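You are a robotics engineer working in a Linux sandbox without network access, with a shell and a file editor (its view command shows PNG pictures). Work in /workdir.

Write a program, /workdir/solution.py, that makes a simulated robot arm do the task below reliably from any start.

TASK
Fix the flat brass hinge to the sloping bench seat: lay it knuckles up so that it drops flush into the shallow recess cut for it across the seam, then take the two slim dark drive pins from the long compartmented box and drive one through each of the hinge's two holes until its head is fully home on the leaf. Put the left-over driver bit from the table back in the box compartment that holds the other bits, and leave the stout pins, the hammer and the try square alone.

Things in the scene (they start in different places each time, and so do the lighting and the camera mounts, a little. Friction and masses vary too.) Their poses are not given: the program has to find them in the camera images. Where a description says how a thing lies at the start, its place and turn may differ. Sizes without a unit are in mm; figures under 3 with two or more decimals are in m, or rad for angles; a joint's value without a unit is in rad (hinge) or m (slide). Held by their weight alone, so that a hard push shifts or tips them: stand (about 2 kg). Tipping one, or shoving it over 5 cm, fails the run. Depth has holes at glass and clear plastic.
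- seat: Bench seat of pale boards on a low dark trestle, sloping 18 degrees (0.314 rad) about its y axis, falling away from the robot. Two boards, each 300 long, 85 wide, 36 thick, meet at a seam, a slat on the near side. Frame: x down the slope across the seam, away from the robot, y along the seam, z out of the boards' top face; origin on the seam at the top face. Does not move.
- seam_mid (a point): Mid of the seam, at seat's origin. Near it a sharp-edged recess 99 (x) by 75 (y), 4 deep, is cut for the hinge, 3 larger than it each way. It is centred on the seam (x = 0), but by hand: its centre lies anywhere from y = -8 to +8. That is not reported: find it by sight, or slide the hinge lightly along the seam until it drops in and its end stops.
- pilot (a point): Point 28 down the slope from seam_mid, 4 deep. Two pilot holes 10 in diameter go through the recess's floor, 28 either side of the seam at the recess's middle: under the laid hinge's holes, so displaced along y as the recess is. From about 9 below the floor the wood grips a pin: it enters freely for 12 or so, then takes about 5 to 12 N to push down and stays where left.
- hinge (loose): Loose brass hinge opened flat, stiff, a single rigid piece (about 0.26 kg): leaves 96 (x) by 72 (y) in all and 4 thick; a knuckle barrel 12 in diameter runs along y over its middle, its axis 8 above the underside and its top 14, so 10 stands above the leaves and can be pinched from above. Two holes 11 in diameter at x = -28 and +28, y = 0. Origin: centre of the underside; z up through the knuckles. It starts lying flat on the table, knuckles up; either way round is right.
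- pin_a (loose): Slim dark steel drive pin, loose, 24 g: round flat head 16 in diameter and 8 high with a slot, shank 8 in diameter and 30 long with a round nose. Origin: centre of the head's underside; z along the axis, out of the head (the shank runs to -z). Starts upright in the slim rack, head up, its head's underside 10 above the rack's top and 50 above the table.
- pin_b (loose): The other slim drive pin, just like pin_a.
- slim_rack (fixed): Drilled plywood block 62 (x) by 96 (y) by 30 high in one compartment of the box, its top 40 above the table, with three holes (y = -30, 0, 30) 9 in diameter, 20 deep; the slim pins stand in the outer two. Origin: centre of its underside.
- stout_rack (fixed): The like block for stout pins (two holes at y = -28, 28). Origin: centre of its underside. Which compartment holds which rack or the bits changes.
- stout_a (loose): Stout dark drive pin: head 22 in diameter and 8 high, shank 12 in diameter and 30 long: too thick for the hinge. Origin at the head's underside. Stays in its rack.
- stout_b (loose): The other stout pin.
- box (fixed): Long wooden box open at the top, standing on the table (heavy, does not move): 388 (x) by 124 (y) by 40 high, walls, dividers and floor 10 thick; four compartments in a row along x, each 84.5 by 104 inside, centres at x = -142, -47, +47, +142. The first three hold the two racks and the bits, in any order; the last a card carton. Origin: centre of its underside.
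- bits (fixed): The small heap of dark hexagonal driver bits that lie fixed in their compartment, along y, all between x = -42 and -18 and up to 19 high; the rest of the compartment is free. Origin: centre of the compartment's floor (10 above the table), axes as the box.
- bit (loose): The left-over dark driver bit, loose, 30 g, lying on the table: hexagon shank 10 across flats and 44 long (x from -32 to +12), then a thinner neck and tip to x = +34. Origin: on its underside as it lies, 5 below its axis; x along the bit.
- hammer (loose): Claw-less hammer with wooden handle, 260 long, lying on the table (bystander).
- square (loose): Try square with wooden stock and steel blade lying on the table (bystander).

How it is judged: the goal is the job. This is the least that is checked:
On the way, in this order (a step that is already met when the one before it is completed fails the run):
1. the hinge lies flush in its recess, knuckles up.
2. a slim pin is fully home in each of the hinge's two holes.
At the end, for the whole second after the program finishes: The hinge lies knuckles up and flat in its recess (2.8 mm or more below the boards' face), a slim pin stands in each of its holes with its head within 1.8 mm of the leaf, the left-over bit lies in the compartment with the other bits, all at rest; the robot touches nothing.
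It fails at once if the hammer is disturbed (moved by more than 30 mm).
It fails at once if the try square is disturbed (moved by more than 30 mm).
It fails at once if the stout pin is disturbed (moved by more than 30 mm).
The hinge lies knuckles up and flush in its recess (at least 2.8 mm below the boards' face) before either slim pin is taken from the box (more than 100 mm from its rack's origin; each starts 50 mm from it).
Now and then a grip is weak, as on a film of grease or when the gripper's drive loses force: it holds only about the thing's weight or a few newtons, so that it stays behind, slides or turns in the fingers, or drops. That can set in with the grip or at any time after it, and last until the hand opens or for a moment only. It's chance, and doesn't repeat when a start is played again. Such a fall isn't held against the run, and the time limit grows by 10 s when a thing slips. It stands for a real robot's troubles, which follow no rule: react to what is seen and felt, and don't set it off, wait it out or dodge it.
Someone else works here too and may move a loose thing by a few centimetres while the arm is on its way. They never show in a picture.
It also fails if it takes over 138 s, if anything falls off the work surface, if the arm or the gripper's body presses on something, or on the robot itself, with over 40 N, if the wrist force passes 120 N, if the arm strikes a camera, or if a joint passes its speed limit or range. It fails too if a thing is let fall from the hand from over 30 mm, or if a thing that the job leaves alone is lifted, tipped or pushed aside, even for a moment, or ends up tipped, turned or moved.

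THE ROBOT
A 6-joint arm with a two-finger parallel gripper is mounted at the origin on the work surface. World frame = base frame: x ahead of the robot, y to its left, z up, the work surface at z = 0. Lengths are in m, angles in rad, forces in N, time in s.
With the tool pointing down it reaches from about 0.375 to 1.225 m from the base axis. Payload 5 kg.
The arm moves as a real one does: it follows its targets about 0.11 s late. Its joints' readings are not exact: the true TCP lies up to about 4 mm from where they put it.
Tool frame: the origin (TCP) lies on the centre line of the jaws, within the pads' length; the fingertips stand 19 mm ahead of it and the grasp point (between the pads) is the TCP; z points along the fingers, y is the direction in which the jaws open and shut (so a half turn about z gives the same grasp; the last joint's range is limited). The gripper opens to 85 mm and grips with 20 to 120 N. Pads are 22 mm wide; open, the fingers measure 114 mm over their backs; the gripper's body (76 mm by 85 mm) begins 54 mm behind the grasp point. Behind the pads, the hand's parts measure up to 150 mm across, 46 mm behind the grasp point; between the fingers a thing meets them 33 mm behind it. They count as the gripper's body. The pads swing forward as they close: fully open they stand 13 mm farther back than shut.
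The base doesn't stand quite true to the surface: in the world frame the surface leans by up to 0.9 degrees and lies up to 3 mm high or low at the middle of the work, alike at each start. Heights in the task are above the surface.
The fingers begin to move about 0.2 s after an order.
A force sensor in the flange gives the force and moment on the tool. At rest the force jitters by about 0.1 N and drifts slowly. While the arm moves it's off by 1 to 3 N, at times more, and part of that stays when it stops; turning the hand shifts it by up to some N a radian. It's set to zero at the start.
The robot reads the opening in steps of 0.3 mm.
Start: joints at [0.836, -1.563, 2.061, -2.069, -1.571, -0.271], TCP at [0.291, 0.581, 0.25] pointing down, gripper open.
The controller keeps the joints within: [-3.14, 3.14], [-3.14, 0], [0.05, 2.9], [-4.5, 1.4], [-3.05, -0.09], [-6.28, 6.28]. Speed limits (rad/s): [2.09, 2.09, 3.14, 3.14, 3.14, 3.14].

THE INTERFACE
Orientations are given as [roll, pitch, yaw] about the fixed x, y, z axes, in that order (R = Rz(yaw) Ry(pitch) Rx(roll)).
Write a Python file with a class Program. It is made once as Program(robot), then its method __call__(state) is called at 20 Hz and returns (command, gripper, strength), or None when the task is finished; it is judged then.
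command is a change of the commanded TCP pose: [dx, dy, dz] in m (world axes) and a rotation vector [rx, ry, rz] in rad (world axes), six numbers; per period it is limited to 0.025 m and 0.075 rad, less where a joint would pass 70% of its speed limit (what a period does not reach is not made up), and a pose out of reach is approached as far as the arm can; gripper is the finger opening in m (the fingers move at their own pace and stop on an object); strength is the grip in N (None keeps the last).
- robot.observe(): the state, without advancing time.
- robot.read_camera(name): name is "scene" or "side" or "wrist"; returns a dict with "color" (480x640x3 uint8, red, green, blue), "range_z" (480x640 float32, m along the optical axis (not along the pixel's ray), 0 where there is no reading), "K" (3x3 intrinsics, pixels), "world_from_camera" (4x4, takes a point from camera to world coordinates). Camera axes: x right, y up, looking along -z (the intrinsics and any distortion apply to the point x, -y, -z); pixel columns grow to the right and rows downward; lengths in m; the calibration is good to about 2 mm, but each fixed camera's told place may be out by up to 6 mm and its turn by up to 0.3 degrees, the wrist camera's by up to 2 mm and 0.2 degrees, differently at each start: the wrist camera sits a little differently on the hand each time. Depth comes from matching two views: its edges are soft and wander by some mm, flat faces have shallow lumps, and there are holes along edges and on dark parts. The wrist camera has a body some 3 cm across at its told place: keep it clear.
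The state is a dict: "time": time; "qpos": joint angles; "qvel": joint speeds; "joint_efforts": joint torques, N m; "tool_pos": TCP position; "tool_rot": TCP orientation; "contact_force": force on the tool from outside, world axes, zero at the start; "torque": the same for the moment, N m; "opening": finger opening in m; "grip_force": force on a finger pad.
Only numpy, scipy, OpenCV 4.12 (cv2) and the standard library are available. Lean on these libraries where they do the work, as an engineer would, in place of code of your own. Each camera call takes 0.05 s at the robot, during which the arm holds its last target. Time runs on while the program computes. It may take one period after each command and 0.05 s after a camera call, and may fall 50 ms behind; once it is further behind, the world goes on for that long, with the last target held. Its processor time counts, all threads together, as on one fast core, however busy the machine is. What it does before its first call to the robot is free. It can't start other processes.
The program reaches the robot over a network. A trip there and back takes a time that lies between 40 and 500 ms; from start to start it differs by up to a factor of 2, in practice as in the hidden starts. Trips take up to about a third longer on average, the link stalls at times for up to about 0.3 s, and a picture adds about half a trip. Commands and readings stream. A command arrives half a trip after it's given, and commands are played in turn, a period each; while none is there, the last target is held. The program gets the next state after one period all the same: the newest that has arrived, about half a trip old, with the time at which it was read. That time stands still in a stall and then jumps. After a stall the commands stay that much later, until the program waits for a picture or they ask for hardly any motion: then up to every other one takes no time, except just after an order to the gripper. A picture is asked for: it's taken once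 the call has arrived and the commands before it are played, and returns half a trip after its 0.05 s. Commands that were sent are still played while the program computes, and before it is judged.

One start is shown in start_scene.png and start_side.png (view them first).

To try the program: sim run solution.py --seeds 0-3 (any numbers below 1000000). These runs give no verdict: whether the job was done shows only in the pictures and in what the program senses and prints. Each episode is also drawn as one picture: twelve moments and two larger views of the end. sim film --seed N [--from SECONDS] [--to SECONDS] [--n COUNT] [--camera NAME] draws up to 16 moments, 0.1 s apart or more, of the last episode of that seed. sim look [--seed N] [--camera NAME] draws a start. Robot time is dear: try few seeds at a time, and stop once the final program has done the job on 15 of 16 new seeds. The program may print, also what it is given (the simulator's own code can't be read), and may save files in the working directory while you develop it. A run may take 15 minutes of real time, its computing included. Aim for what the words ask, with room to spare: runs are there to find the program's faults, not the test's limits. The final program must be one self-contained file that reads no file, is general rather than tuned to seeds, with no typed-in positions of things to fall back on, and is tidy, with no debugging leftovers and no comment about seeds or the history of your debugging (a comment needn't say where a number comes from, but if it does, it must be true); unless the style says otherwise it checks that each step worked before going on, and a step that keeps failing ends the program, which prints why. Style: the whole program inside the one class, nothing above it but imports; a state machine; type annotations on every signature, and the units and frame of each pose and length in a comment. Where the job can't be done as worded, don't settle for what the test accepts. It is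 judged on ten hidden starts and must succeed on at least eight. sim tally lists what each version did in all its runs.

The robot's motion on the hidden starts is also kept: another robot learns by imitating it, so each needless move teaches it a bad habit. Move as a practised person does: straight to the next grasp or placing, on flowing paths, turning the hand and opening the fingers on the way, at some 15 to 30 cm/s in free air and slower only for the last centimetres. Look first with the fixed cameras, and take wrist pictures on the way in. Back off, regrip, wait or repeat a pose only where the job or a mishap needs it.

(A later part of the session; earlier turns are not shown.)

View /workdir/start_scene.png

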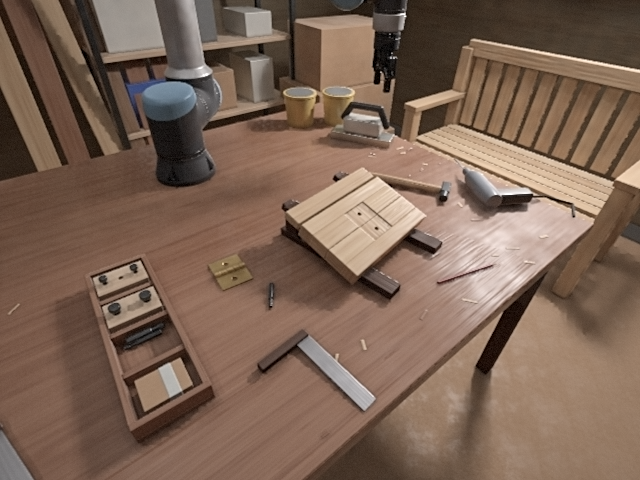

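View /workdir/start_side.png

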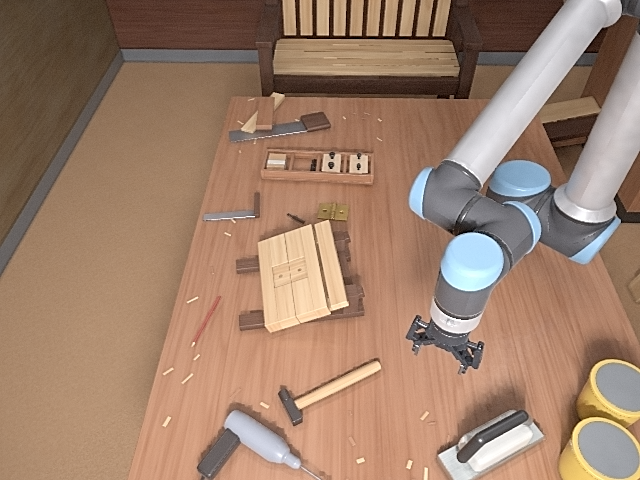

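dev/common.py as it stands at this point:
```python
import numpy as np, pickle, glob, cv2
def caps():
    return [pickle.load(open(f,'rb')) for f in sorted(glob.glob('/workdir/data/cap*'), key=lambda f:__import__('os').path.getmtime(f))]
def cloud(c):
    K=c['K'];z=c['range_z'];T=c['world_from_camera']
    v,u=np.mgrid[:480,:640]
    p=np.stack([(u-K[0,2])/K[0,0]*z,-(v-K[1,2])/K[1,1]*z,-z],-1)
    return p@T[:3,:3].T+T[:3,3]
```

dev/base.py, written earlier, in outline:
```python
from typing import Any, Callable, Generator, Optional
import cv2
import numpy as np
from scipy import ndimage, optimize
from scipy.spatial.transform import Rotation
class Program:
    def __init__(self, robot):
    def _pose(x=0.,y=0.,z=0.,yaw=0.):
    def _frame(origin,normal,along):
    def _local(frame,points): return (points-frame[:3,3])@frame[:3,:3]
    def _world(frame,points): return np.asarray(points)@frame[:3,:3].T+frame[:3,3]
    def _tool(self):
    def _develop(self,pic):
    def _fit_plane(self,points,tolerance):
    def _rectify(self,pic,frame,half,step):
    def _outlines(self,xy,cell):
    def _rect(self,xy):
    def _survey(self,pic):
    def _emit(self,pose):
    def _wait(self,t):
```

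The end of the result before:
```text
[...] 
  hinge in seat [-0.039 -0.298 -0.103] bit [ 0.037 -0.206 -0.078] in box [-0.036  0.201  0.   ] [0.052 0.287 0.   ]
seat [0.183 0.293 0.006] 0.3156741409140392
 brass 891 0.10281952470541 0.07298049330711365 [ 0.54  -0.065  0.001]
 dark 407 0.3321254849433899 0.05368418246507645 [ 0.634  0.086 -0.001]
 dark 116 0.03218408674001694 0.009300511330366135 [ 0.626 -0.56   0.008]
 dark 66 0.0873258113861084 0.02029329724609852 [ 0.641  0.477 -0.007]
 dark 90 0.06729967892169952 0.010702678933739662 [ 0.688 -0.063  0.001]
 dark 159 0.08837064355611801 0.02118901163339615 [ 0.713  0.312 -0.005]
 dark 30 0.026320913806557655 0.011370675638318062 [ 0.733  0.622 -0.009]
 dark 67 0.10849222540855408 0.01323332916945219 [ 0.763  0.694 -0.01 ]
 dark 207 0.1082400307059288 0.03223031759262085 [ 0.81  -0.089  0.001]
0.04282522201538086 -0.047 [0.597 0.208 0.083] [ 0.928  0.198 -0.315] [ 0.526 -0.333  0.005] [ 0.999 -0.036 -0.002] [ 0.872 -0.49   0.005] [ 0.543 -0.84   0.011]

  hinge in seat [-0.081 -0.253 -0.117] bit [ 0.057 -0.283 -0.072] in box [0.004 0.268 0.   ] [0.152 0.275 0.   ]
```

```bash
cd /workdir/dev; (cat base.py; cat <<'E'
    def __call__(self,state):
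        self.state=state
        if not hasattr(self,'gen'): self.goal=self._tool(); self.gen=self._run(); self.log=[]; self.pics={}
        self.log.append((state,self.goal.copy()))
        return next(self.gen,None)
    def _hand(self,frame,h,yaw=0,x=0,y=0):
        return frame@self._pose(x,y,h,yaw)@np.diag([1.,-1,-1,1])
    def snap(self,n,cam='wrist'):
        yield from self._wait(.1)
        self.pics[n]=self.robot.read_camera(cam); self.pics[n]['goal']=self.goal.copy()
    def _run(self):
        import pickle,os
        self.pics['scene']=self.robot.read_camera('scene'); self.pics['start']=self.robot.read_camera('wrist');self.pics['start']['goal']=self.goal.copy()
        self._survey(self._develop(dict(self.pics['scene'])))
        self.opening=.04
        yield from self._line(self._hand(self.seat,.12,np.pi/2,y=-.045),.2)
        yield from self.snap('seat')
        yield from self._line(self._hand(self.seat,.08,np.pi/2,y=-.045),.2)
        yield from self.snap('seat2')
        yield from self._line(self._hand(self.hinge,.15,np.pi/2),.2)
        yield from self._line(self._hand(self.hinge,.09,np.pi/2),.2)
        yield from self.snap('hinge')
        yield from self._line(self._hand(self.box,.125,x=self.slimx,y=.03),.2)
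        yield from self.snap('rack')
        yield from self._line(self._hand(self.bit,.09),.2)
        yield from self.snap('bit')
        self.opening=0
        yield from self._line(self._hand(self.hinge,.045,x=.028),.2)
        yield from self.snap('low')
        yield from self._line(self._hand(self.hinge,.031,x=.028,y=.02),.05)
        yield from self._wait(.6)
        f0=self.state['contact_force'][2]
        for i in range(150):
            if self.state['contact_force'][2]-f0>15: break
            yield self._emit(self.goal@self._pose(z=.0002))
        yield from self._wait(.8)
        yield from self._line(self._hand(self.hinge,.05,x=.028,y=.02),.05)
        pickle.dump((self.pics,self.log),open(f'/workdir/data/look_{os.getpid()}.pkl','wb'))
E
) | sed 's/print(/(lambda *a,**k:0)(/' > look.py; cd ..; sim run dev/look.py --seeds 8-11; ls data
```

```text
seed 8: ran (19.85 s)
  peaks (forces smoothed over 0.04 s; joint_speed as a share of its limit): {'wrist_N': 47.15, 'joint_speed': 0.39}; upsets: ['hinge was moved 16 mm at 6.5 s']
seed 9: ran (21.13 s)
  peaks (forces smoothed over 0.04 s; joint_speed as a share of its limit): {'wrist_N': 64.32, 'joint_speed': 0.3}; upsets: ['hinge was moved 22 mm at 6.4 s']
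seed 10: ran (23.48 s)
  peaks (forces smoothed over 0.04 s; joint_speed as a share of its limit): {'wrist_N': 64.57, 'joint_speed': 0.3}
seed 11: ran (22.9 s)
  peaks (forces smoothed over 0.04 s; joint_speed as a share of its limit): {'wrist_N': 85.16, 'joint_speed': 0.32}
seed 8 drawn, picture: /workdir/pics/film_12_8.png
seed 9 drawn, picture: /workdir/pics/film_12_9.png
seed 10 drawn, picture: /workdir/pics/film_12_10.png
seed 11 drawn, picture: /workdir/pics/film_12_11.png
4 run
cap0_856.pkl
cap1_1066.pkl
cap2_1065.pkl
cap3_1062.pkl
cap4_1067.pkl
cap5_1584.pkl
cap6_1590.pkl
cap7_1587.pkl
look_2235.pkl
look_2238.pkl
look_2239.pkl
look_2240.pkl
```

```bash
cd /workdir/dev; cat > t3.py <<'E'
from common import *
from scipy.spatial.transform import Rotation as Ro
np.set_printoptions(precision=2,suppress=True,linewidth=200)
D=[pickle.load(open(f,'rb')) for f in sorted(glob.glob('../data/look_*'))]
cv2.imwrite('../pics/h.png',np.vstack([np.hstack([p[k]['color'][...,::-1] for k in('seat2','hinge','rack')]) for p,l in D]))
cv2.imwrite('../pics/f.png',np.vstack([np.hstack([p[k]['color'][...,::-1] for k in('seat','bit','low')]) for p,l in D[:2]]))
for p,l in D[:2]:
  for i,(s,g) in enumerate(l):
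    R=Ro.from_euler('xyz',s['tool_rot']).as_matrix()
    if i%12==0 or s['contact_force'][2]>5: print(i,'%.2f'%s['time'],g[:3,3]*1000,(s['tool_pos']-g[:3,3])*1000,Ro.from_matrix(R@g[:3,:3].T).as_rotvec()*1000,s['contact_force'],'%.1f'%(s['opening']*1000),'%.1f'%s['grip_force'])
E
python3 t3.py
```

View /workdir/pics/h.png

View /workdir/pics/f.png

```text
0 0.00 [290.79 581.35 250.35] [0. 0. 0.] [0. 0. 0.] [0. 0. 0.] 85.4 0.0
12 1.44 [330.73 534.5  244.  ] [-35.48  41.59   5.64] [ -3.01 -31.53 -58.73] [-1.47  0.01 -0.27] 74.3 0.0
24 2.05 [433.13 414.37 227.72] [-75.76  89.11  12.08] [  -6.66  -67.71 -126.14] [-0.15  0.49 -1.79] 40.0 0.0
36 2.65 [553.3  273.4  208.61] [-107.14  125.73   17.04] [  -9.12  -95.56 -178.61] [-0.48  2.   -0.56] 40.0 0.0
48 3.25 [638.81 173.08 195.02] [-78.66  92.74  12.59] [  -7.06  -70.63 -131.41] [ 4.34 -0.83 -0.77] 40.0 0.0
60 4.42 [652.66 150.89 179.03] [ 4.29  0.92 13.1 ] [-0.   -0.03 -0.03] [ 5.15 -0.5   0.25] 40.0 0.0
72 5.43 [629.25 119.24 153.65] [15.2  29.7   0.54] [ -6.51  29.36 -12.29] [ 5.46 -1.    1.11] 40.0 0.0
84 6.04 [553.74 -28.42 150.96] [ 56.27 109.33   2.06] [-23.57 108.14 -45.12] [ 4.76 -1.01 -0.39] 40.0 0.0
96 6.62 [ 489.54 -153.96  148.67] [42.33 81.97  1.57] [-17.21  81.42 -34.16] [6.98 2.24 0.99] 40.0 0.0
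108 7.25 [ 484.45 -165.13   88.5 ] [ 0.56  1.7  58.15] [-0.55  0.4  -0.64] [ 5.52 -1.43  2.05] 40.0 0.0
120 8.28 [ 472.98 -184.24   93.28] [ 9.18 15.37 -3.86] [  0.02   3.72 186.43] [5.83 0.   0.11] 40.0 0.0
132 8.88 [ 444.34 -231.99  105.2 ] [20.92 34.82 -8.71] [ -0.09   8.34 423.63] [ 4.13  0.51 -0.37] 40.0 0.0
144 9.47 [ 412.93 -284.34  118.27] [21.61 35.93 -8.99] [ -0.13   8.6  437.48] [-1.65  2.4  -1.98] 40.0 0.0
156 10.07 [ 394.56 -314.97  125.92] [10.74 17.82 -4.45] [ -0.11   4.28 217.44] [-4.33  6.3  -0.1 ] 40.0 0.0
168 11.02 [ 417.4  -298.32  122.29] [-24.17 -18.87   4.18] [-0.03  0.57 28.88] [-2.8   8.84  0.17] 40.0 0.0
180 11.67 [ 552.06 -193.23   98.98] [-124.7   -97.63   21.67] [ -0.18   2.9  148.55] [-2.66  7.96 -0.55] 40.0 0.0
192 12.27 [ 614.77 -144.3    88.13] [-51.47 -40.62   9.05] [ 0.01  1.21 61.81] [-2.78  9.69  0.44] 40.0 0.0
204 13.41 [ 521.25 -156.97   47.64] [72.32  9.67 31.3 ] [   0.04   -7.69 -379.46] [-2.45  8.88  0.97] 20.4 0.0
216 14.48 [ 506.52 -141.57   30.67] [  4.87 -16.63  12.65] [-0.03 -0.02  0.01] [-2.57  5.98 -0.05] 0.0 0.0
228 15.08 [ 505.88 -139.35   28.99] [-0.03 -0.04  0.02] [0.1  0.15 0.09] [-3.25  5.14  0.43] 0.0 0.0
240 15.64 [ 505.88 -139.39   26.99] [0.01 0.02 1.69] [-0.02 -0.02  0.01] [-3.3   5.55  0.66] 0.0 0.0
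252 16.27 [ 505.88 -139.44   24.59] [-0.01  0.03  1.61] [-0.01 -0.    0.  ] [-3.43  5.39  0.17] 0.0 0.0
264 16.89 [ 505.88 -139.49   22.19] [ 0.17 -0.08  1.82] [-0.3  -0.4   0.02] [-5.78  7.57 11.17] 0.0 5.4
265 16.94 [ 505.88 -139.49   21.99] [ 0.32 -0.18  1.97] [-0.55 -0.73  0.04] [-6.25  8.   15.09] 0.0 7.5
266 16.97 [ 505.88 -139.49   21.99] [ 0.4  -0.24  1.94] [-0.66 -0.9   0.03] [-6.7   8.41 17.52] 0.0 8.6
267 17.02 [ 505.88 -139.49   21.99] [ 0.55 -0.35  1.9 ] [-0.92 -1.25  0.04] [-7.47  8.35 22.06] 0.0 10.7
268 17.07 [ 505.88 -139.49   21.99] [ 0.7  -0.45  1.85] [-1.17 -1.59  0.05] [-8.22  9.49 26.62] 0.0 12.8
269 17.12 [ 505.88 -139.49   21.99] [ 0.86 -0.55  1.81] [-1.41 -1.95  0.06] [-9.08 10.32 30.23] 0.0 14.9
270 17.16 [ 505.88 -139.49   21.99] [ 0.99 -0.64  1.77] [-1.63 -2.24  0.07] [-9.56 10.78 34.29] 0.0 16.7
271 17.17 [ 505.88 -139.49   21.99] [ 1.01 -0.66  1.77] [-1.66 -2.3   0.05] [-9.92 10.22 34.59] 0.0 17.1
272 17.22 [ 505.88 -139.49   21.99] [ 1.17 -0.77  1.72] [-1.92 -2.65  0.06] [-10.18  10.95  38.86] 0.0 19.2
273 17.34 [ 505.88 -139.49   21.99] [ 1.52 -1.    1.64] [-2.48 -3.44  0.09] [-11.66  11.73  46.02] 0.0 22.9
274 17.38 [ 505.88 -139.49   21.99] [ 1.56 -1.04  1.63] [-2.56 -3.55  0.09] [-11.73  11.78  46.03] 0.0 23.0
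275 17.43 [ 505.88 -139.49   21.99] [ 1.6  -1.06  1.64] [-2.61 -3.62  0.09] [-11.57  11.78  46.39] 0.0 23.0
276 17.46 [ 505.88 -139.49   21.99] [ 1.59 -1.06  1.63] [-2.61 -3.62  0.1 ] [-11.78  11.63  46.16] 0.0 23.0
277 17.49 [ 505.88 -139.49   21.99] [ 1.61 -1.07  1.63] [-2.62 -3.65  0.09] [-11.44  11.61  46.36] 0.0 23.0
278 17.54 [ 505.88 -139.49   21.99] [ 1.61 -1.07  1.64] [-2.64 -3.66  0.09] [-12.01  11.79  46.01] 0.0 23.1
279 17.59 [ 505.88 -139.49   21.99] [ 1.61 -1.07  1.63] [-2.64 -3.66  0.08] [-11.8   11.78  46.12] 0.0 23.1
280 17.60 [ 505.88 -139.49   21.99] [ 1.6  -1.06  1.63] [-2.63 -3.64  0.1 ] [-11.91  11.64  46.02] 0.0 23.1
281 17.73 [ 505.88 -139.49   21.99] [ 1.6  -1.06  1.63] [-2.64 -3.66  0.1 ] [-11.61  11.52  45.84] 0.0 23.0
282 17.75 [ 505.88 -139.48   22.63] [ 1.61 -1.08  1.  ] [-2.65 -3.65  0.09] [-11.75  11.23  45.81] 0.0 23.0
283 17.77 [ 505.88 -139.44   24.47] [ 1.6  -1.12 -0.85] [-2.66 -3.66  0.1 ] [-11.77  11.94  46.01] 0.0 23.0
284 17.82 [ 505.88 -139.39   27.35] [ 1.61 -1.17 -3.72] [-2.65 -3.67  0.11] [-11.76  12.07  46.1 ] 0.0 23.0
285 17.94 [ 505.88 -139.32   30.97] [ 1.62 -1.24 -7.34] [-2.64 -3.67  0.1 ] [-11.69  11.97  45.99] 0.0 23.0
286 17.97 [ 505.87 -139.24   34.99] [  1.62  -1.32 -11.36] [-2.64 -3.67  0.11] [-11.87  11.73  45.98] 0.0 23.0
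287 18.02 [ 505.87 -139.16   39.  ] [  1.62  -1.41 -15.38] [-2.65 -3.67  0.1 ] [-11.64  11.86  46.07] 0.0 23.0
288 18.09 [ 505.87 -139.09   42.63] [  1.57  -1.43 -18.9 ] [-2.48 -3.52  0.08] [-6.22  8.98 33.14] 0.0 16.5
289 18.13 [ 505.87 -139.03   45.5 ] [  1.41  -1.36 -21.49] [-2.06 -3.1   0.03] [-1.26  4.77  6.82] -0.0 3.5
0 0.00 [290.79 581.35 250.34] [0. 0. 0.] [0. 0. 0.] [0. 0. 0.] 85.4 0.0
12 1.62 [326.5  523.84 243.18] [-34.28  55.22   6.9 ] [ -7.95 -40.79 -58.9 ] [-0.45  0.55 -0.09] 83.0 0.0
24 2.22 [414.28 382.5  225.59] [-76.83 124.07  15.48] [ -18.31  -91.64 -132.31] [ 0.64 -0.95 -0.16] 40.0 0.0
36 2.83 [506.54 233.94 207.1 ] [-75.86 122.84  15.3 ] [ -18.41  -90.93 -131.09] [ 0.03  0.5  -0.01] 40.0 0.0
48 3.38 [553.28 158.69 197.73] [-41.91  67.93   8.46] [-10.19 -50.3  -72.73] [-0.43  0.12  0.68] 40.0 0.0
60 5.33 [541.75 155.41 159.46] [0.1  1.18 0.06] [-0.08  1.82 -0.61] [-0.72 -1.89  1.54] 40.0 0.0
72 5.94 [527.74  12.39 153.53] [ 13.57 137.75   5.75] [ -9.78 204.02 -69.53] [0.25 1.1  1.67] 40.0 0.0
84 6.55 [521.09 -55.2  105.75] [ 5.83 55.33 47.24] [ -2.62  81.21 -27.81] [-1.77 -1.93 -0.91] 40.0 0.0
96 7.81 [514.11 -73.99  93.54] [ 6.94 18.58 -2.79] [  0.25   1.47 117.32] [-0.07 -1.32  0.77] 40.0 0.0
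108 8.41 [ 483.06 -157.19  106.04] [ 28.02  74.99 -11.27] [  0.96   5.97 473.8 ] [-1.49 -0.24  0.25] 40.0 0.0
120 8.99 [ 445.85 -256.9   121.03] [ 35.44  94.59 -14.21] [  1.18   7.5  597.95] [-0.91  2.14  0.35] 40.0 0.0
132 9.56 [ 426.1  -309.81  128.98] [20.2  53.75 -8.06] [  0.6    4.25 340.16] [ 0.05  2.59 -0.65] 40.0 0.0
144 10.83 [ 453.11 -299.01  126.95] [-27.45 -11.99   2.22] [-0.02 -0.05 -2.87] [ 2.14  2.81 -0.32] 40.0 0.0
156 11.42 [ 580.32 -243.43  116.71] [-116.33  -50.97    9.42] [ -0.08  -0.16 -12.26] [0.79 2.35 0.38] 40.0 0.0
168 12.03 [ 750.27 -169.18  103.03] [-184.16  -80.86   14.97] [ -0.05  -0.24 -19.2 ] [ 2.25  2.85 -1.2 ] 40.0 0.0
180 12.62 [ 877.49 -113.6    92.79] [-144.52  -63.57   11.81] [ -0.03  -0.21 -14.99] [ 1.59  2.16 -0.26] 40.0 0.0
192 13.97 [ 902.23 -101.24   90.24] [ 2.71 -0.36  0.34] [-0.01 -0.01  0.04] [1.29 1.74 0.16] 40.0 0.0
204 14.56 [787.78 -85.68  75.81] [109.62 -14.96  13.83] [-0.05 -0.15  1.49] [ 2.56  2.69 -0.12] 26.7 0.0
216 15.16 [612.43 -61.83  53.69] [159.15 -21.79  20.15] [-0.03 -0.08  2.19] [ 3.69  2.21 -0.21] 0.0 0.0
228 15.79 [548.83 -53.18  45.66] [44.95 -6.16  5.7 ] [0.07 0.18 0.64] [ 2.81  1.72 -0.71] 0.0 0.0
240 16.87 [546.82 -33.45  31.42] [  1.99 -18.58  13.46] [-0.13 -0.22 -0.03] [2.07 1.82 0.54] 0.0 0.0
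252 17.55 [546.82 -33.46  30.82] [-0.    0.01  0.6 ] [-0.    0.02  0.03] [ 2.06  1.52 -0.5 ] 0.0 0.0
264 18.17 [546.81 -33.49  28.42] [0.   0.02 2.13] [-0.01 -0.02 -0.01] [ 1.39  1.47 -0.17] 0.0 0.0
276 18.75 [546.81 -33.52  26.02] [0.   0.03 2.19] [-0.01 -0.02 -0.01] [ 1.72  2.09 -0.3 ] 0.0 0.0
288 19.27 [546.8  -33.55  23.62] [0.   0.03 2.52] [-0.01 -0.01 -0.02] [1.73 2.21 0.73] 0.0 0.0
300 19.93 [546.8  -33.58  21.22] [0.   0.03 2.32] [ 0.   -0.02 -0.02] [1.66 2.17 0.29] 0.0 0.0
307 20.31 [546.8  -33.6   19.82] [ 0.21 -0.05  2.45] [-0.27 -0.51  0.02] [-2.53  4.   13.85] 0.0 6.8
308 20.36 [546.8  -33.6   19.62] [ 0.36 -0.12  2.6 ] [-0.43 -0.87  0.  ] [-3.29  3.69 18.13] 0.0 9.0
309 20.41 [546.8  -33.6   19.62] [ 0.51 -0.18  2.55] [-0.61 -1.23  0.02] [-4.51  4.12 22.56] 0.0 11.2
310 20.43 [546.8  -33.6   19.62] [ 0.59 -0.21  2.53] [-0.68 -1.4   0.03] [-5.63  4.15 25.34] 0.0 12.4
311 20.48 [546.8  -33.6   19.62] [ 0.75 -0.28  2.48] [-0.85 -1.77  0.03] [-6.33  4.4  29.53] 0.0 14.6
312 20.53 [546.8  -33.6   19.62] [ 0.9  -0.34  2.44] [-1.03 -2.13  0.05] [-7.16  4.81 33.85] 0.0 16.8
313 20.60 [546.8  -33.6   19.62] [ 1.11 -0.43  2.38] [-1.24 -2.62  0.05] [-9.15  5.13 39.53] 0.0 19.7
314 20.65 [546.8  -33.6   19.62] [ 1.27 -0.5   2.34] [-1.42 -3.    0.05] [-10.01   5.39  44.04] 0.0 21.9
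315 20.73 [546.8  -33.6   19.62] [ 1.5  -0.6   2.27] [-1.66 -3.55  0.05] [-11.3    5.91  50.51] 0.0 25.1
316 20.77 [546.8  -33.6   19.62] [ 1.65 -0.66  2.23] [-1.82 -3.91  0.05] [-12.5    6.21  54.2 ] 0.0 27.0
317 20.82 [546.8  -33.6   19.62] [ 1.79 -0.73  2.18] [-1.99 -4.23  0.05] [-13.11   6.17  58.36] 0.0 29.1
318 20.83 [546.8  -33.6   19.62] [ 1.83 -0.74  2.18] [-2.01 -4.3   0.05] [-13.72   6.49  58.72] 0.0 29.5
319 20.88 [546.8  -33.6   19.62] [ 1.95 -0.79  2.15] [-2.14 -4.59  0.06] [-14.19   6.34  61.69] 0.0 30.7
320 20.93 [546.8  -33.6   19.62] [ 2.04 -0.82  2.14] [-2.24 -4.82  0.06] [-14.52   6.58  62.13] 0.0 31.1
321 20.98 [546.8  -33.6   19.62] [ 2.09 -0.84  2.14] [-2.28 -4.93  0.07] [-14.23   6.61  62.4 ] 0.0 31.1
322 21.03 [546.8  -33.6   19.62] [ 2.11 -0.85  2.14] [-2.31 -4.97  0.05] [-14.3    6.88  62.77] 0.0 31.2
323 21.08 [546.8  -33.6   19.62] [ 2.1  -0.85  2.14] [-2.31 -4.97  0.07] [-14.31   6.86  62.68] 0.0 31.2
324 21.13 [546.8  -33.6   19.62] [ 2.11 -0.85  2.14] [-2.32 -4.99  0.06] [-14.59   6.71  62.63] 0.0 31.2
325 21.18 [546.8  -33.6   20.14] [ 2.1  -0.85  1.61] [-2.31 -4.98  0.07] [-14.24   6.68  62.57] 0.0 31.2
326 21.23 [546.8  -33.58  21.68] [ 2.1  -0.87  0.08] [-2.31 -4.98  0.05] [-14.52   6.86  62.58] 0.0 31.2
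327 21.27 [546.8  -33.55  24.13] [ 2.1  -0.92 -2.37] [-2.32 -4.99  0.05] [-14.39   6.89  62.77] 0.0 31.2
328 21.32 [546.81 -33.51  27.32] [ 2.1  -0.96 -5.56] [-2.32 -4.99  0.06] [-14.49   6.87  62.55] 0.0 31.2
329 21.38 [546.82 -33.46  31.03] [ 2.09 -1.   -9.27] [-2.32 -4.99  0.06] [-14.66   6.48  62.43] 0.0 31.2
330 21.48 [546.83 -33.41  35.02] [  2.07  -1.05 -13.26] [-2.32 -4.99  0.06] [-14.35   6.76  62.44] 0.0 31.2
331 21.52 [546.83 -33.36  39.  ] [  2.07  -1.09 -17.24] [-2.32 -5.01  0.07] [-14.46   6.93  62.67] 0.0 31.2
332 21.57 [546.84 -33.31  42.72] [  2.06  -1.14 -20.96] [-2.31 -4.98  0.06] [-14.41   6.64  62.17] 0.0 31.1
333 21.62 [546.85 -33.27  45.91] [  2.02  -1.16 -24.06] [-2.24 -4.89  0.05] [-9.41  5.69 51.24] 0.0 25.6
334 21.68 [546.85 -33.24  48.35] [  1.91  -1.1  -26.19] [-1.87 -4.5   0.03] [ 6.57  1.96 13.8 ] 0.0 6.8
336 21.77 [546.86 -33.21  50.42] [  0.21  -0.42 -26.81] [-0.2  -0.54  0.01] [ 1.7   2.3  -2.06] 0.0 0.0
```

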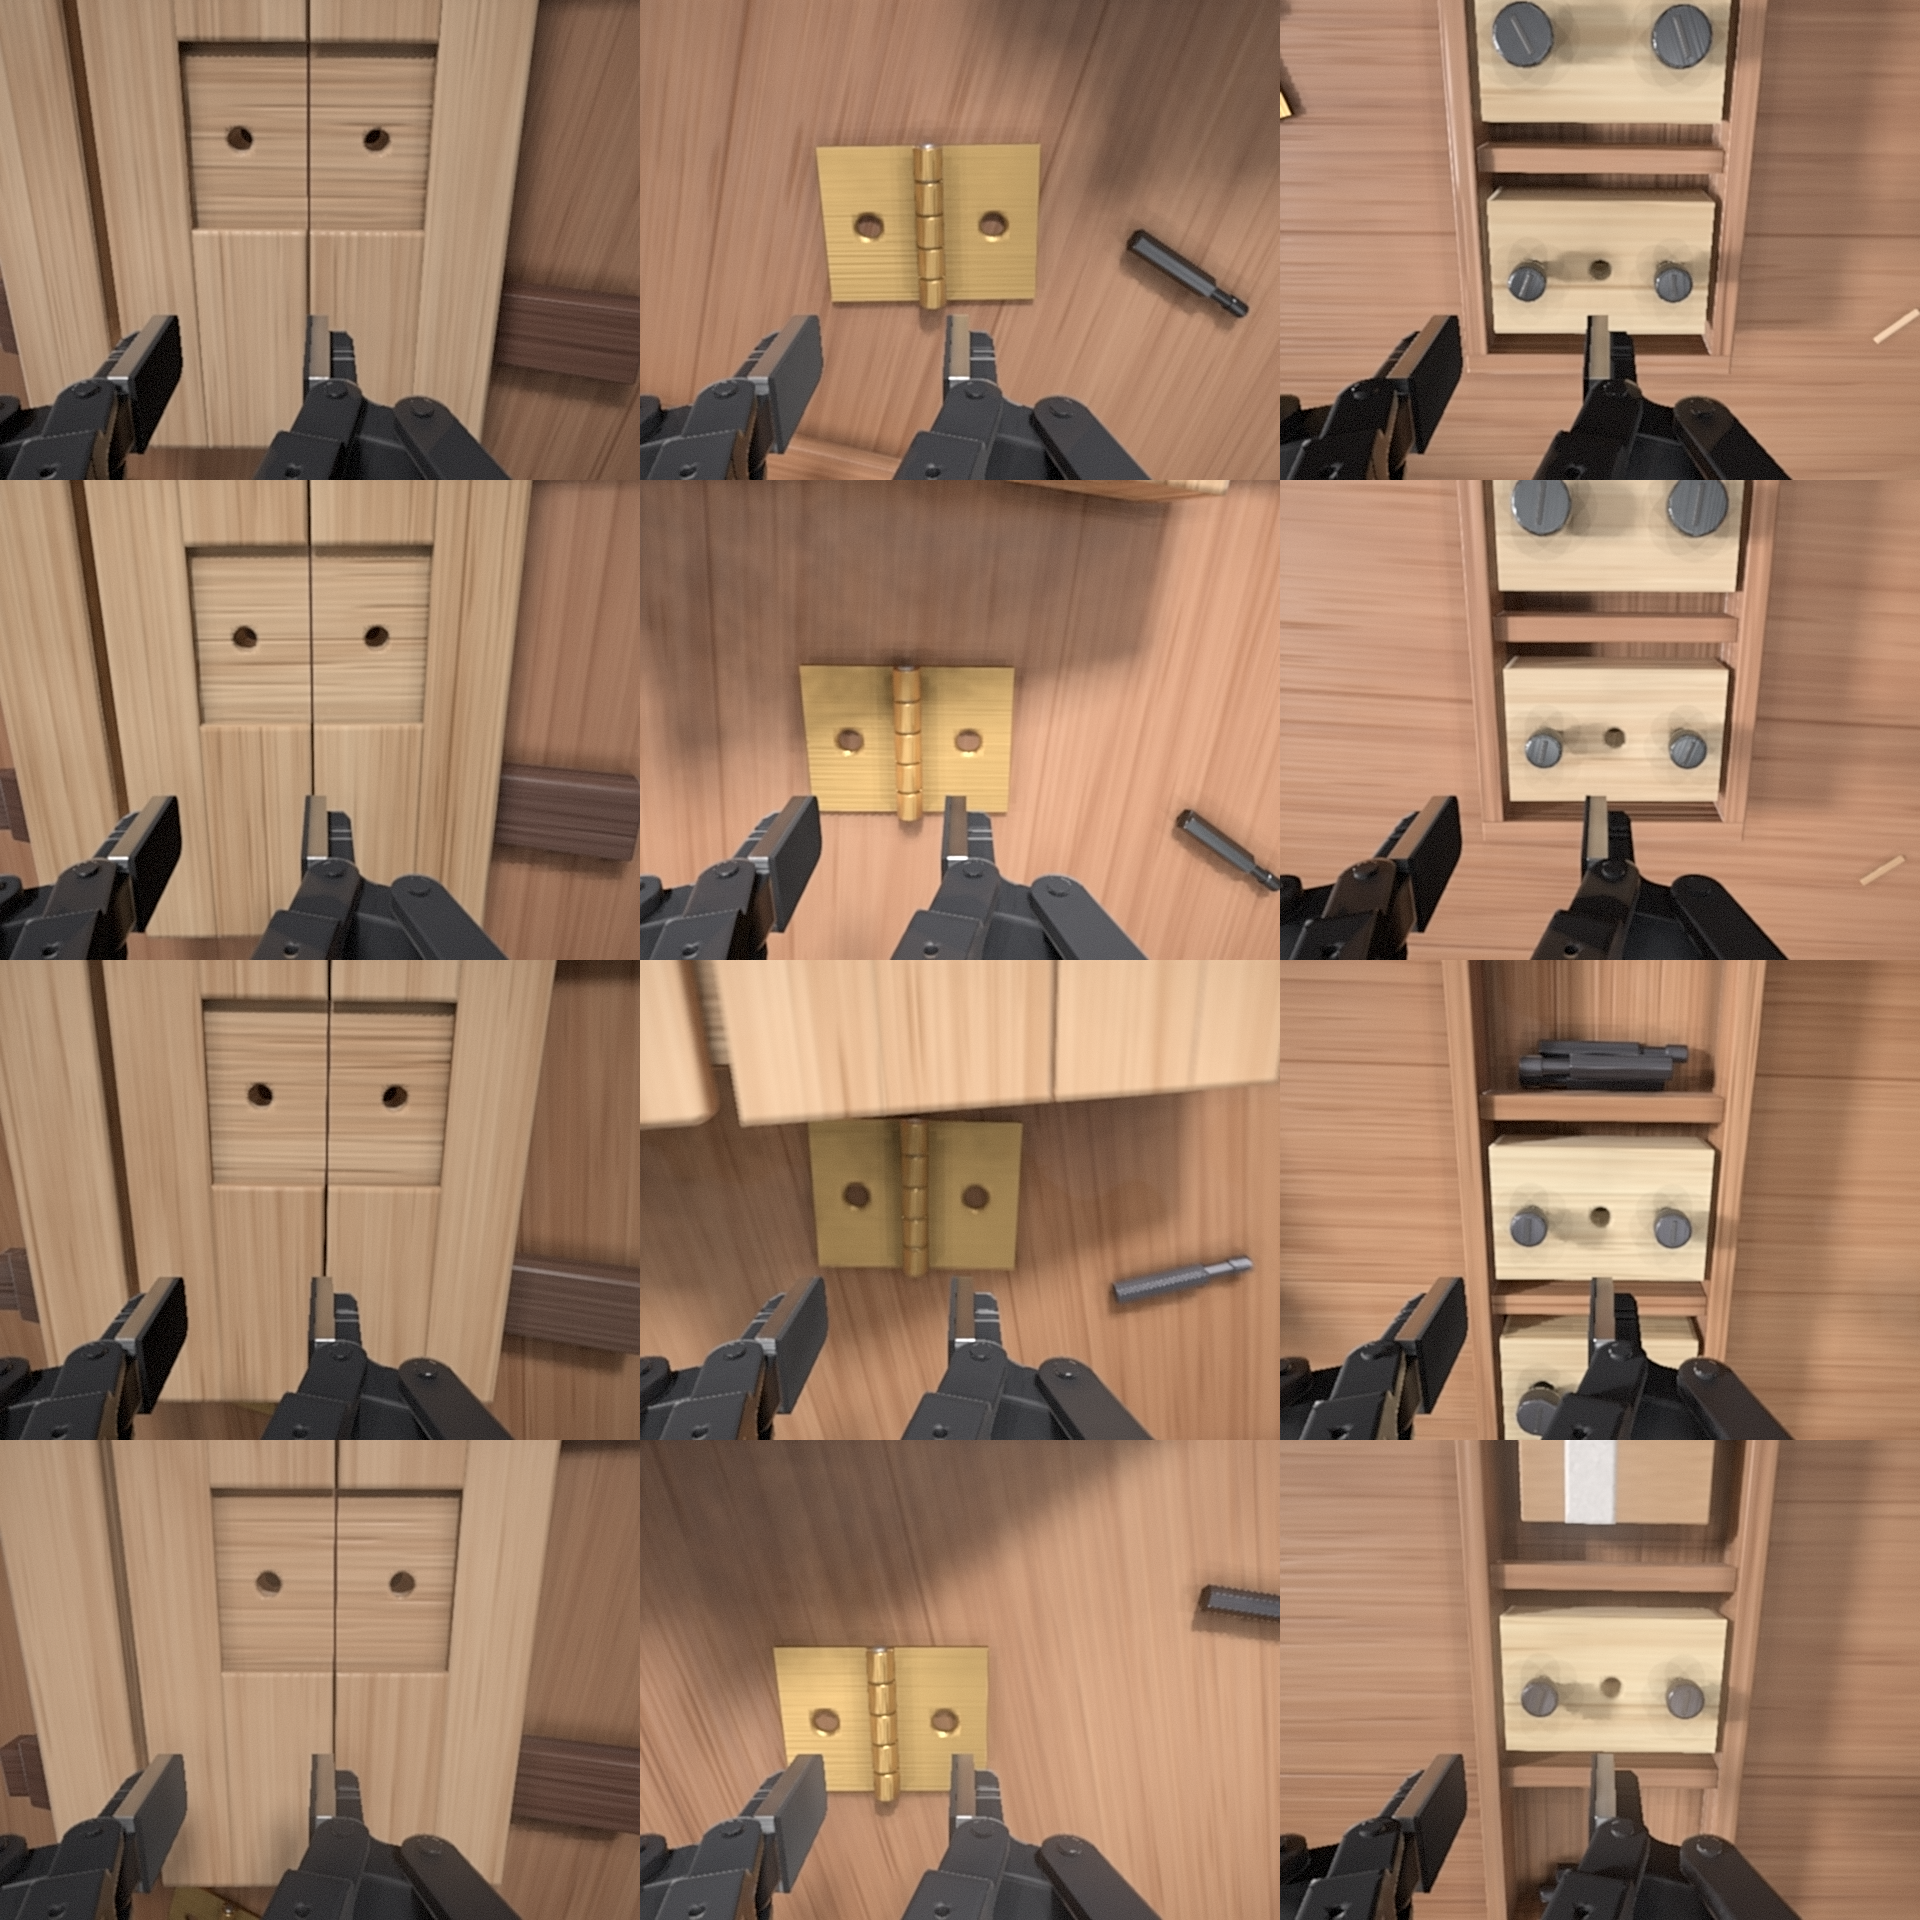

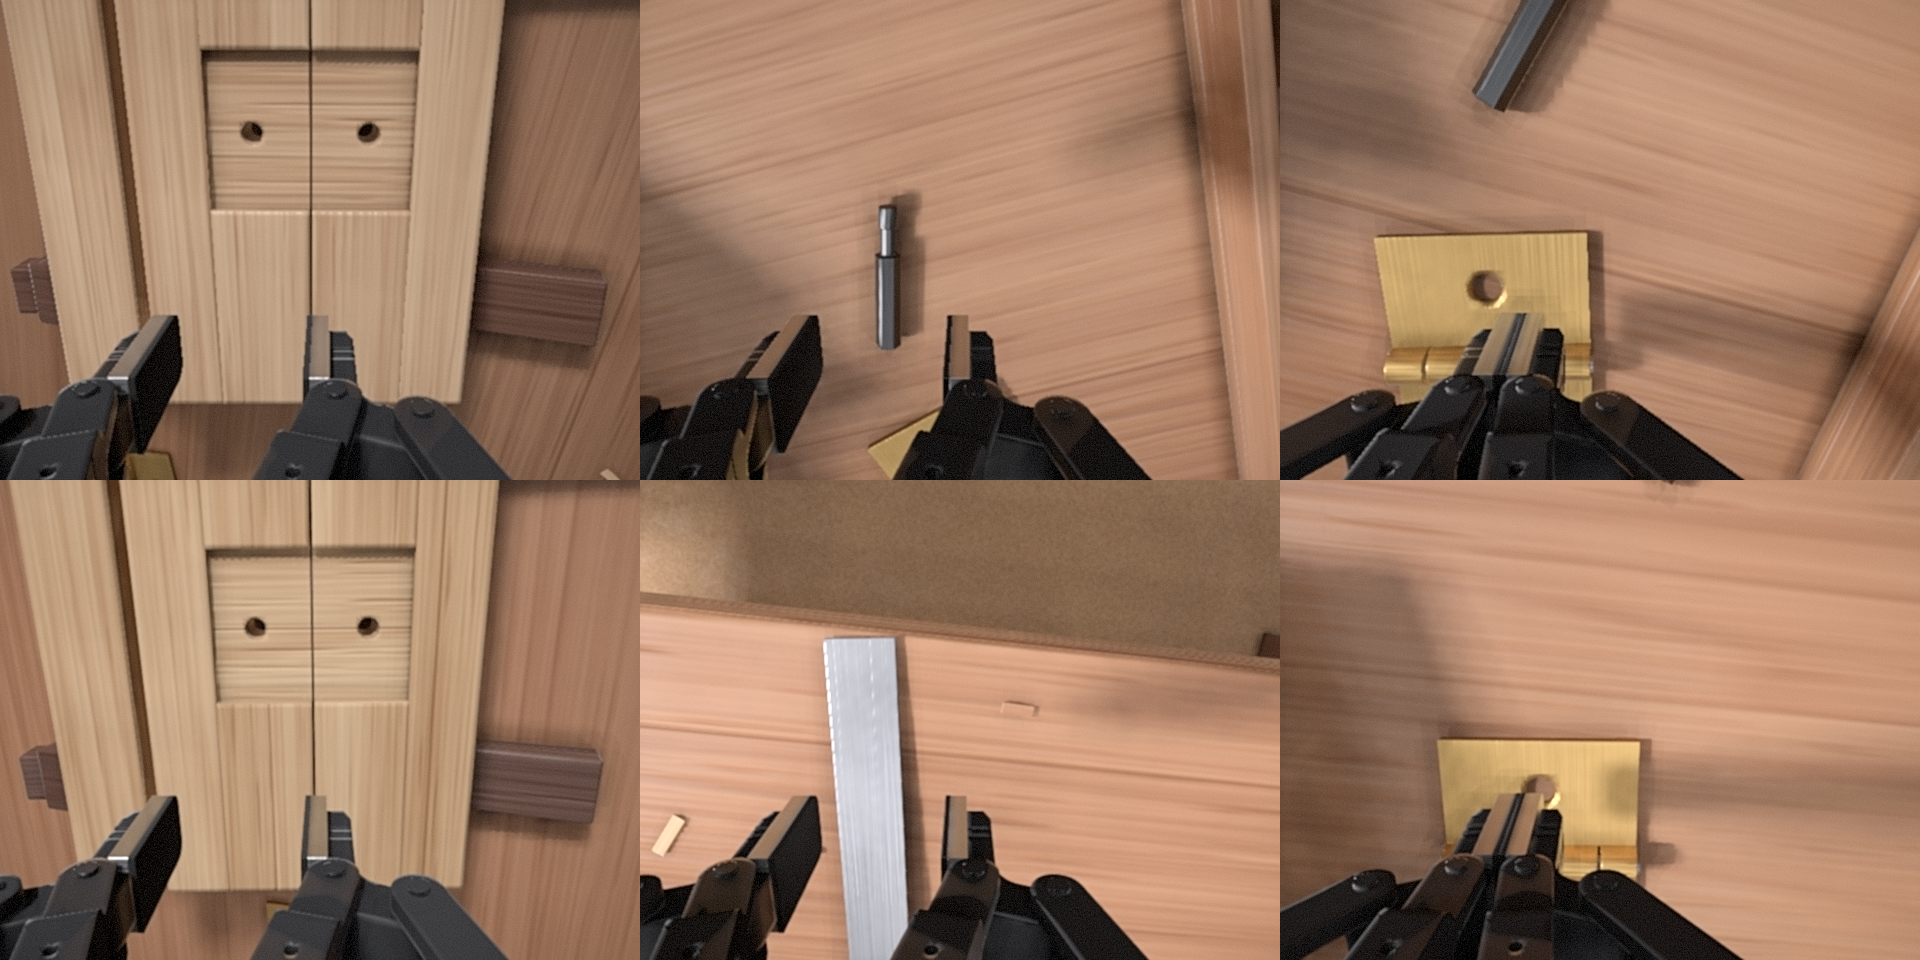

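```bash
cd /workdir/dev; cat > t4.py <<'E'
from common import *
from base import Program
from scipy.spatial.transform import Rotation as Ro
from scipy import ndimage
import io,contextlib
np.set_printoptions(precision=2,suppress=True,linewidth=200)
D=[pickle.load(open(f,'rb')) for f in sorted(glob.glob('../data/look_*'))]
def calib(pic,tool,p):
    P=p._local(tool,pic['points']);x,y,z=P[...,0],P[...,1],P[...,2]
    pad=(z>-22)&(z<-2)&(abs(y)<56)
    inner=pad&(abs(x)<6)&(abs(y)<47)
    l,r=np.median(y[inner&(y<0)]),np.median(y[inner&(y>0)])
    y0=(l+r)/2; a=abs(y-y0)
    side=pad&(a>44.3)&(a<47.5)&(x>6)
    x0=np.median(x[side])
    # tip
    Ci=np.linalg.inv(pic['world_from_camera'])@tool
    zs=np.arange(0,12,.05);out=[]
    g=cv2.GaussianBlur(pic['color'].astype('f4'),(0,0),.7)
    for sg in(-1,1):
        pts=np.stack(np.broadcast_arrays(x0,y0+sg*np.linspace(43.5,47,8)[:,None],zs[None]),-1)/1000
        c=p._world(Ci,pts)*[1,-1,-1];uv=c@pic['K'].T;uv=uv[...,:2]/uv[...,2:]
        prof=cv2.remap(g,uv[...,0].astype('f4'),uv[...,1].astype('f4'),cv2.INTER_CUBIC).mean(0)
        gr=np.linalg.norm(ndimage.gaussian_filter1d(prof,5,axis=0,order=1),axis=1)
        out.append(zs[gr.argmax()])
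    return np.array([x0,y0,r-l,*out])
class Q(Program):
    @staticmethod
    def _local(f,P): return Program._local(f,P)*1000
q=Q(None)
for c in caps():
    q.state=c['state'];print(calib(q._develop(c['wrist']),q._tool(),q))
for pics,l in D:
    p=Program(None)
    with contextlib.redirect_stdout(io.StringIO()): p._survey(p._develop(pics['scene']))
    cal=calib(p._develop(pics['start']),pics['start']['goal'],q);print('cal',cal,'table',p.table[:3,2]*1000,'hinge in seat',p._local(p.seat,p.hinge[:3,3])*1000)
    X=np.linalg.inv(pics['start']['goal'])@pics['start']['world_from_camera']
    for k in('start','hinge','rack','bit','low','seat','seat2'):
        pic=p._develop(pics[k]);P=pic['points'].reshape(-1,3)
        f=p.seat if 'seat' in k else p.table
        L=p._local(f,P);m=abs(L[:,2])<.012
        if 'seat' in k: m&=(abs(L[:,0])<.075)&(abs(L[:,1])<.13)&((abs(L[:,0])>.058)|(abs(L[:,1])>.052))
        c,n=p._fit_plane(P[m],.0015)
        T=pic['world_from_camera']@np.linalg.inv(X);g=pic['goal']
        print(k,'dn',(n-f[:3,2])*1000,'dz %.2f'%(p._local(f,c)[2]*1000),'toolerr',(T[:3,3]-g[:3,3])*1000,Ro.from_matrix(T[:3,:3]@g[:3,:3].T).as_rotvec()*1000)
        if k=='low':
            F=[(s['contact_force'][2],s['tool_pos'],g) for s,g in l[-130:]]
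            f0=np.median([a for a,_,_ in F[:40]]); i=[i for i,(a,_,_) in enumerate(F) if a-f0>3][0]
            print('  contact tcp over table',[(round(a-f0,1),round((b-c)@n*1000,2)) for a,b,_ in F[i-2:i+2]],'tipz seen',cal[3:].mean())
E
python3 t4.py
```

```text
[10.04 -0.3  85.53  0.55  0.5 ]
[11.56 -0.92 85.13  0.4   0.35]
[ 9.72 -0.81 85.1   1.75  0.75]
[10.36 -2.36 85.42  0.5   0.55]
[11.64 -0.9  85.08  2.2   1.95]
[12.42 -0.62 85.51  1.95  1.55]
[11.06 -1.49 85.27  0.55  0.5 ]
[11.17 -0.41 85.25  1.9   0.3 ]
cal [10.69 -1.86 85.1   1.1   0.45] table [ -0.26  19.67 999.81] hinge in seat [-145.   -329.61 -138.42]
start dn [ 9.67 -0.31 -0.04] dz 9.38 toolerr [ 0.  0. -0.] [0. 0. 0.]
hinge dn [  5.57 -10.59   0.14] dz 5.05 toolerr [-0.15  0.24  8.33] [ 0.58  0.75 -0.12]
rack dn [  5.58 -10.55   0.14] dz 4.34 toolerr [ 0.25  0.36 -0.08] [-0.05  0.08  5.02]
bit dn [10.43 -9.67  0.09] dz 4.27 toolerr [-1.92 -1.51  0.34] [0.06 0.04 2.78]
low dn [ 8.74 -9.3   0.1 ] dz 4.17 toolerr [1.14 0.26 0.44] [ 0.25  0.26 -7.87]
  contact tcp over table [(np.float64(0.1), np.float64(21.72)), (np.float64(0.3), np.float64(21.56)), (np.float64(3.5), np.float64(21.15)), (np.float64(11.1), np.float64(21.06))] tipz seen 0.775
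seat dn [ 3.84 -7.22 -0.78] dz 4.82 toolerr [-0.76  0.9   0.08] [-0.1  -0.74 -1.62]
seat2 dn [ 3.45 -7.43 -0.64] dz 4.83 toolerr [0.59 0.22 2.64] [ 0.01  1.29 -0.02]
cal [ 9.74 -2.28 85.5   2.25  2.  ] table [  1.94  12.59 999.92] hinge in seat [  31.17 -256.18  -79.66]
start dn [11.03  5.06 -0.16] dz -2.45 toolerr [0. 0. 0.] [-0.  0.  0.]
hinge dn [ 8.4  -2.27 -0.03] dz -1.50 toolerr [-0.16  0.15  8.32] [ 0.41  0.91 -0.15]
rack dn [ 4.16 -6.91  0.05] dz -0.68 toolerr [ 0.34  0.78 -0.1 ] [-0.07  0.04  5.54]
bit dn [ 9.16 -4.43 -0.01] dz -1.40 toolerr [-1.21 -0.49  0.05] [ 0.01 -0.03 -0.01]
low dn [ 8.33 -5.36  0.  ] dz -1.70 toolerr [ 1.83 -0.21  0.23] [0.05 0.14 0.02]
  contact tcp over table [(np.float64(0.2), np.float64(23.3)), (np.float64(1.5), np.float64(23.11)), (np.float64(13.9), np.float64(22.96)), (np.float64(18.2), np.float64(22.92))] tipz seen 2.125
seat dn [ 8.99  4.38 -3.05] dz -2.00 toolerr [-0.22  0.43  0.03] [-0.1  -0.42 -0.75]
seat2 dn [ 8.83  4.03 -2.99] dz -1.88 toolerr [0.57 0.03 2.26] [ 0.02  0.73 -0.01]
cal [ 9.54 -0.54 85.29  2.05  1.2 ] table [  6.15  16.46 999.85] hinge in seat [  -2.08 -198.07  -90.49]
start dn [ 3.11  3.68 -0.09] dz 0.99 toolerr [-0. -0.  0.] [-0.  0. -0.]
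hinge dn [-0.1  -5.61  0.08] dz -0.15 toolerr [ 0.15  0.13 10.96] [ 0.25  0.55 -0.17]
rack dn [ 0.38 -6.11  0.08] dz -0.50 toolerr [ 0.16  0.9  -0.14] [-0.08  0.03  6.56]
bit dn [ 4.19 -4.87  0.03] dz 0.84 toolerr [-1.67 -0.52  0.14] [ 0.02 -0.02  1.33]
low dn [ 4.35 -5.41  0.04] dz -0.35 toolerr [ 0.31 -0.06  0.02] [ 0.05  0.11 -0.07]
  contact tcp over table [(np.float64(0.6), np.float64(42.52)), (np.float64(0.6), np.float64(40.58)), (np.float64(6.4), np.float64(34.41)), (np.float64(5.8), np.float64(33.62))] tipz seen 1.6250000000000002
seat dn [ 3.08 -5.74 -1.17] dz 1.36 toolerr [-0.52  1.08  0.1 ] [-0.21 -0.73 -0.94]
seat2 dn [ 3.38 -5.9  -1.28] dz 1.42 toolerr [ 0.61 -0.02  2.73] [ 0.17  1.2  -0.01]
cal [11.16 -0.35 85.17  0.5   0.45] table [  3.12  11.4  999.93] hinge in seat [ -56.82 -282.27 -108.98]
start dn [ 6.77  5.57 -0.12] dz -2.25 toolerr [0. 0. 0.] [-0.  0. -0.]
hinge dn [ 4.94 -3.24  0.  ] dz -0.82 toolerr [-0.39  0.19  4.36] [ 0.78  1.57 -0.15]
rack dn [ 1.95 -3.09  0.02] dz 0.26 toolerr [-0.31  1.14 -0.15] [-0.08 -0.01  6.81]
bit dn [ 4.78 -1.15 -0.01] dz -0.77 toolerr [-0.84 -2.35  0.32] [0.11 0.13 3.47]
low dn [ 4.32 -1.91 -0.  ] dz -1.00 toolerr [4.08 0.53 1.24] [ 0.32  0.76 -3.4 ]
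  contact tcp over table [(np.float64(0.6), np.float64(21.61)), (np.float64(0.7), np.float64(21.44)), (np.float64(3.2), np.float64(21.25)), (np.float64(11.0), np.float64(21.15))] tipz seen 0.475
seat dn [ 5.15  0.93 -1.75] dz 0.03 toolerr [-0.26  0.38  0.02] [-0.08 -0.4  -0.83]
seat2 dn [ 4.91  0.58 -1.65] dz 0.07 toolerr [0.61 0.1  2.68] [-0.05  1.23 -0.01]
```

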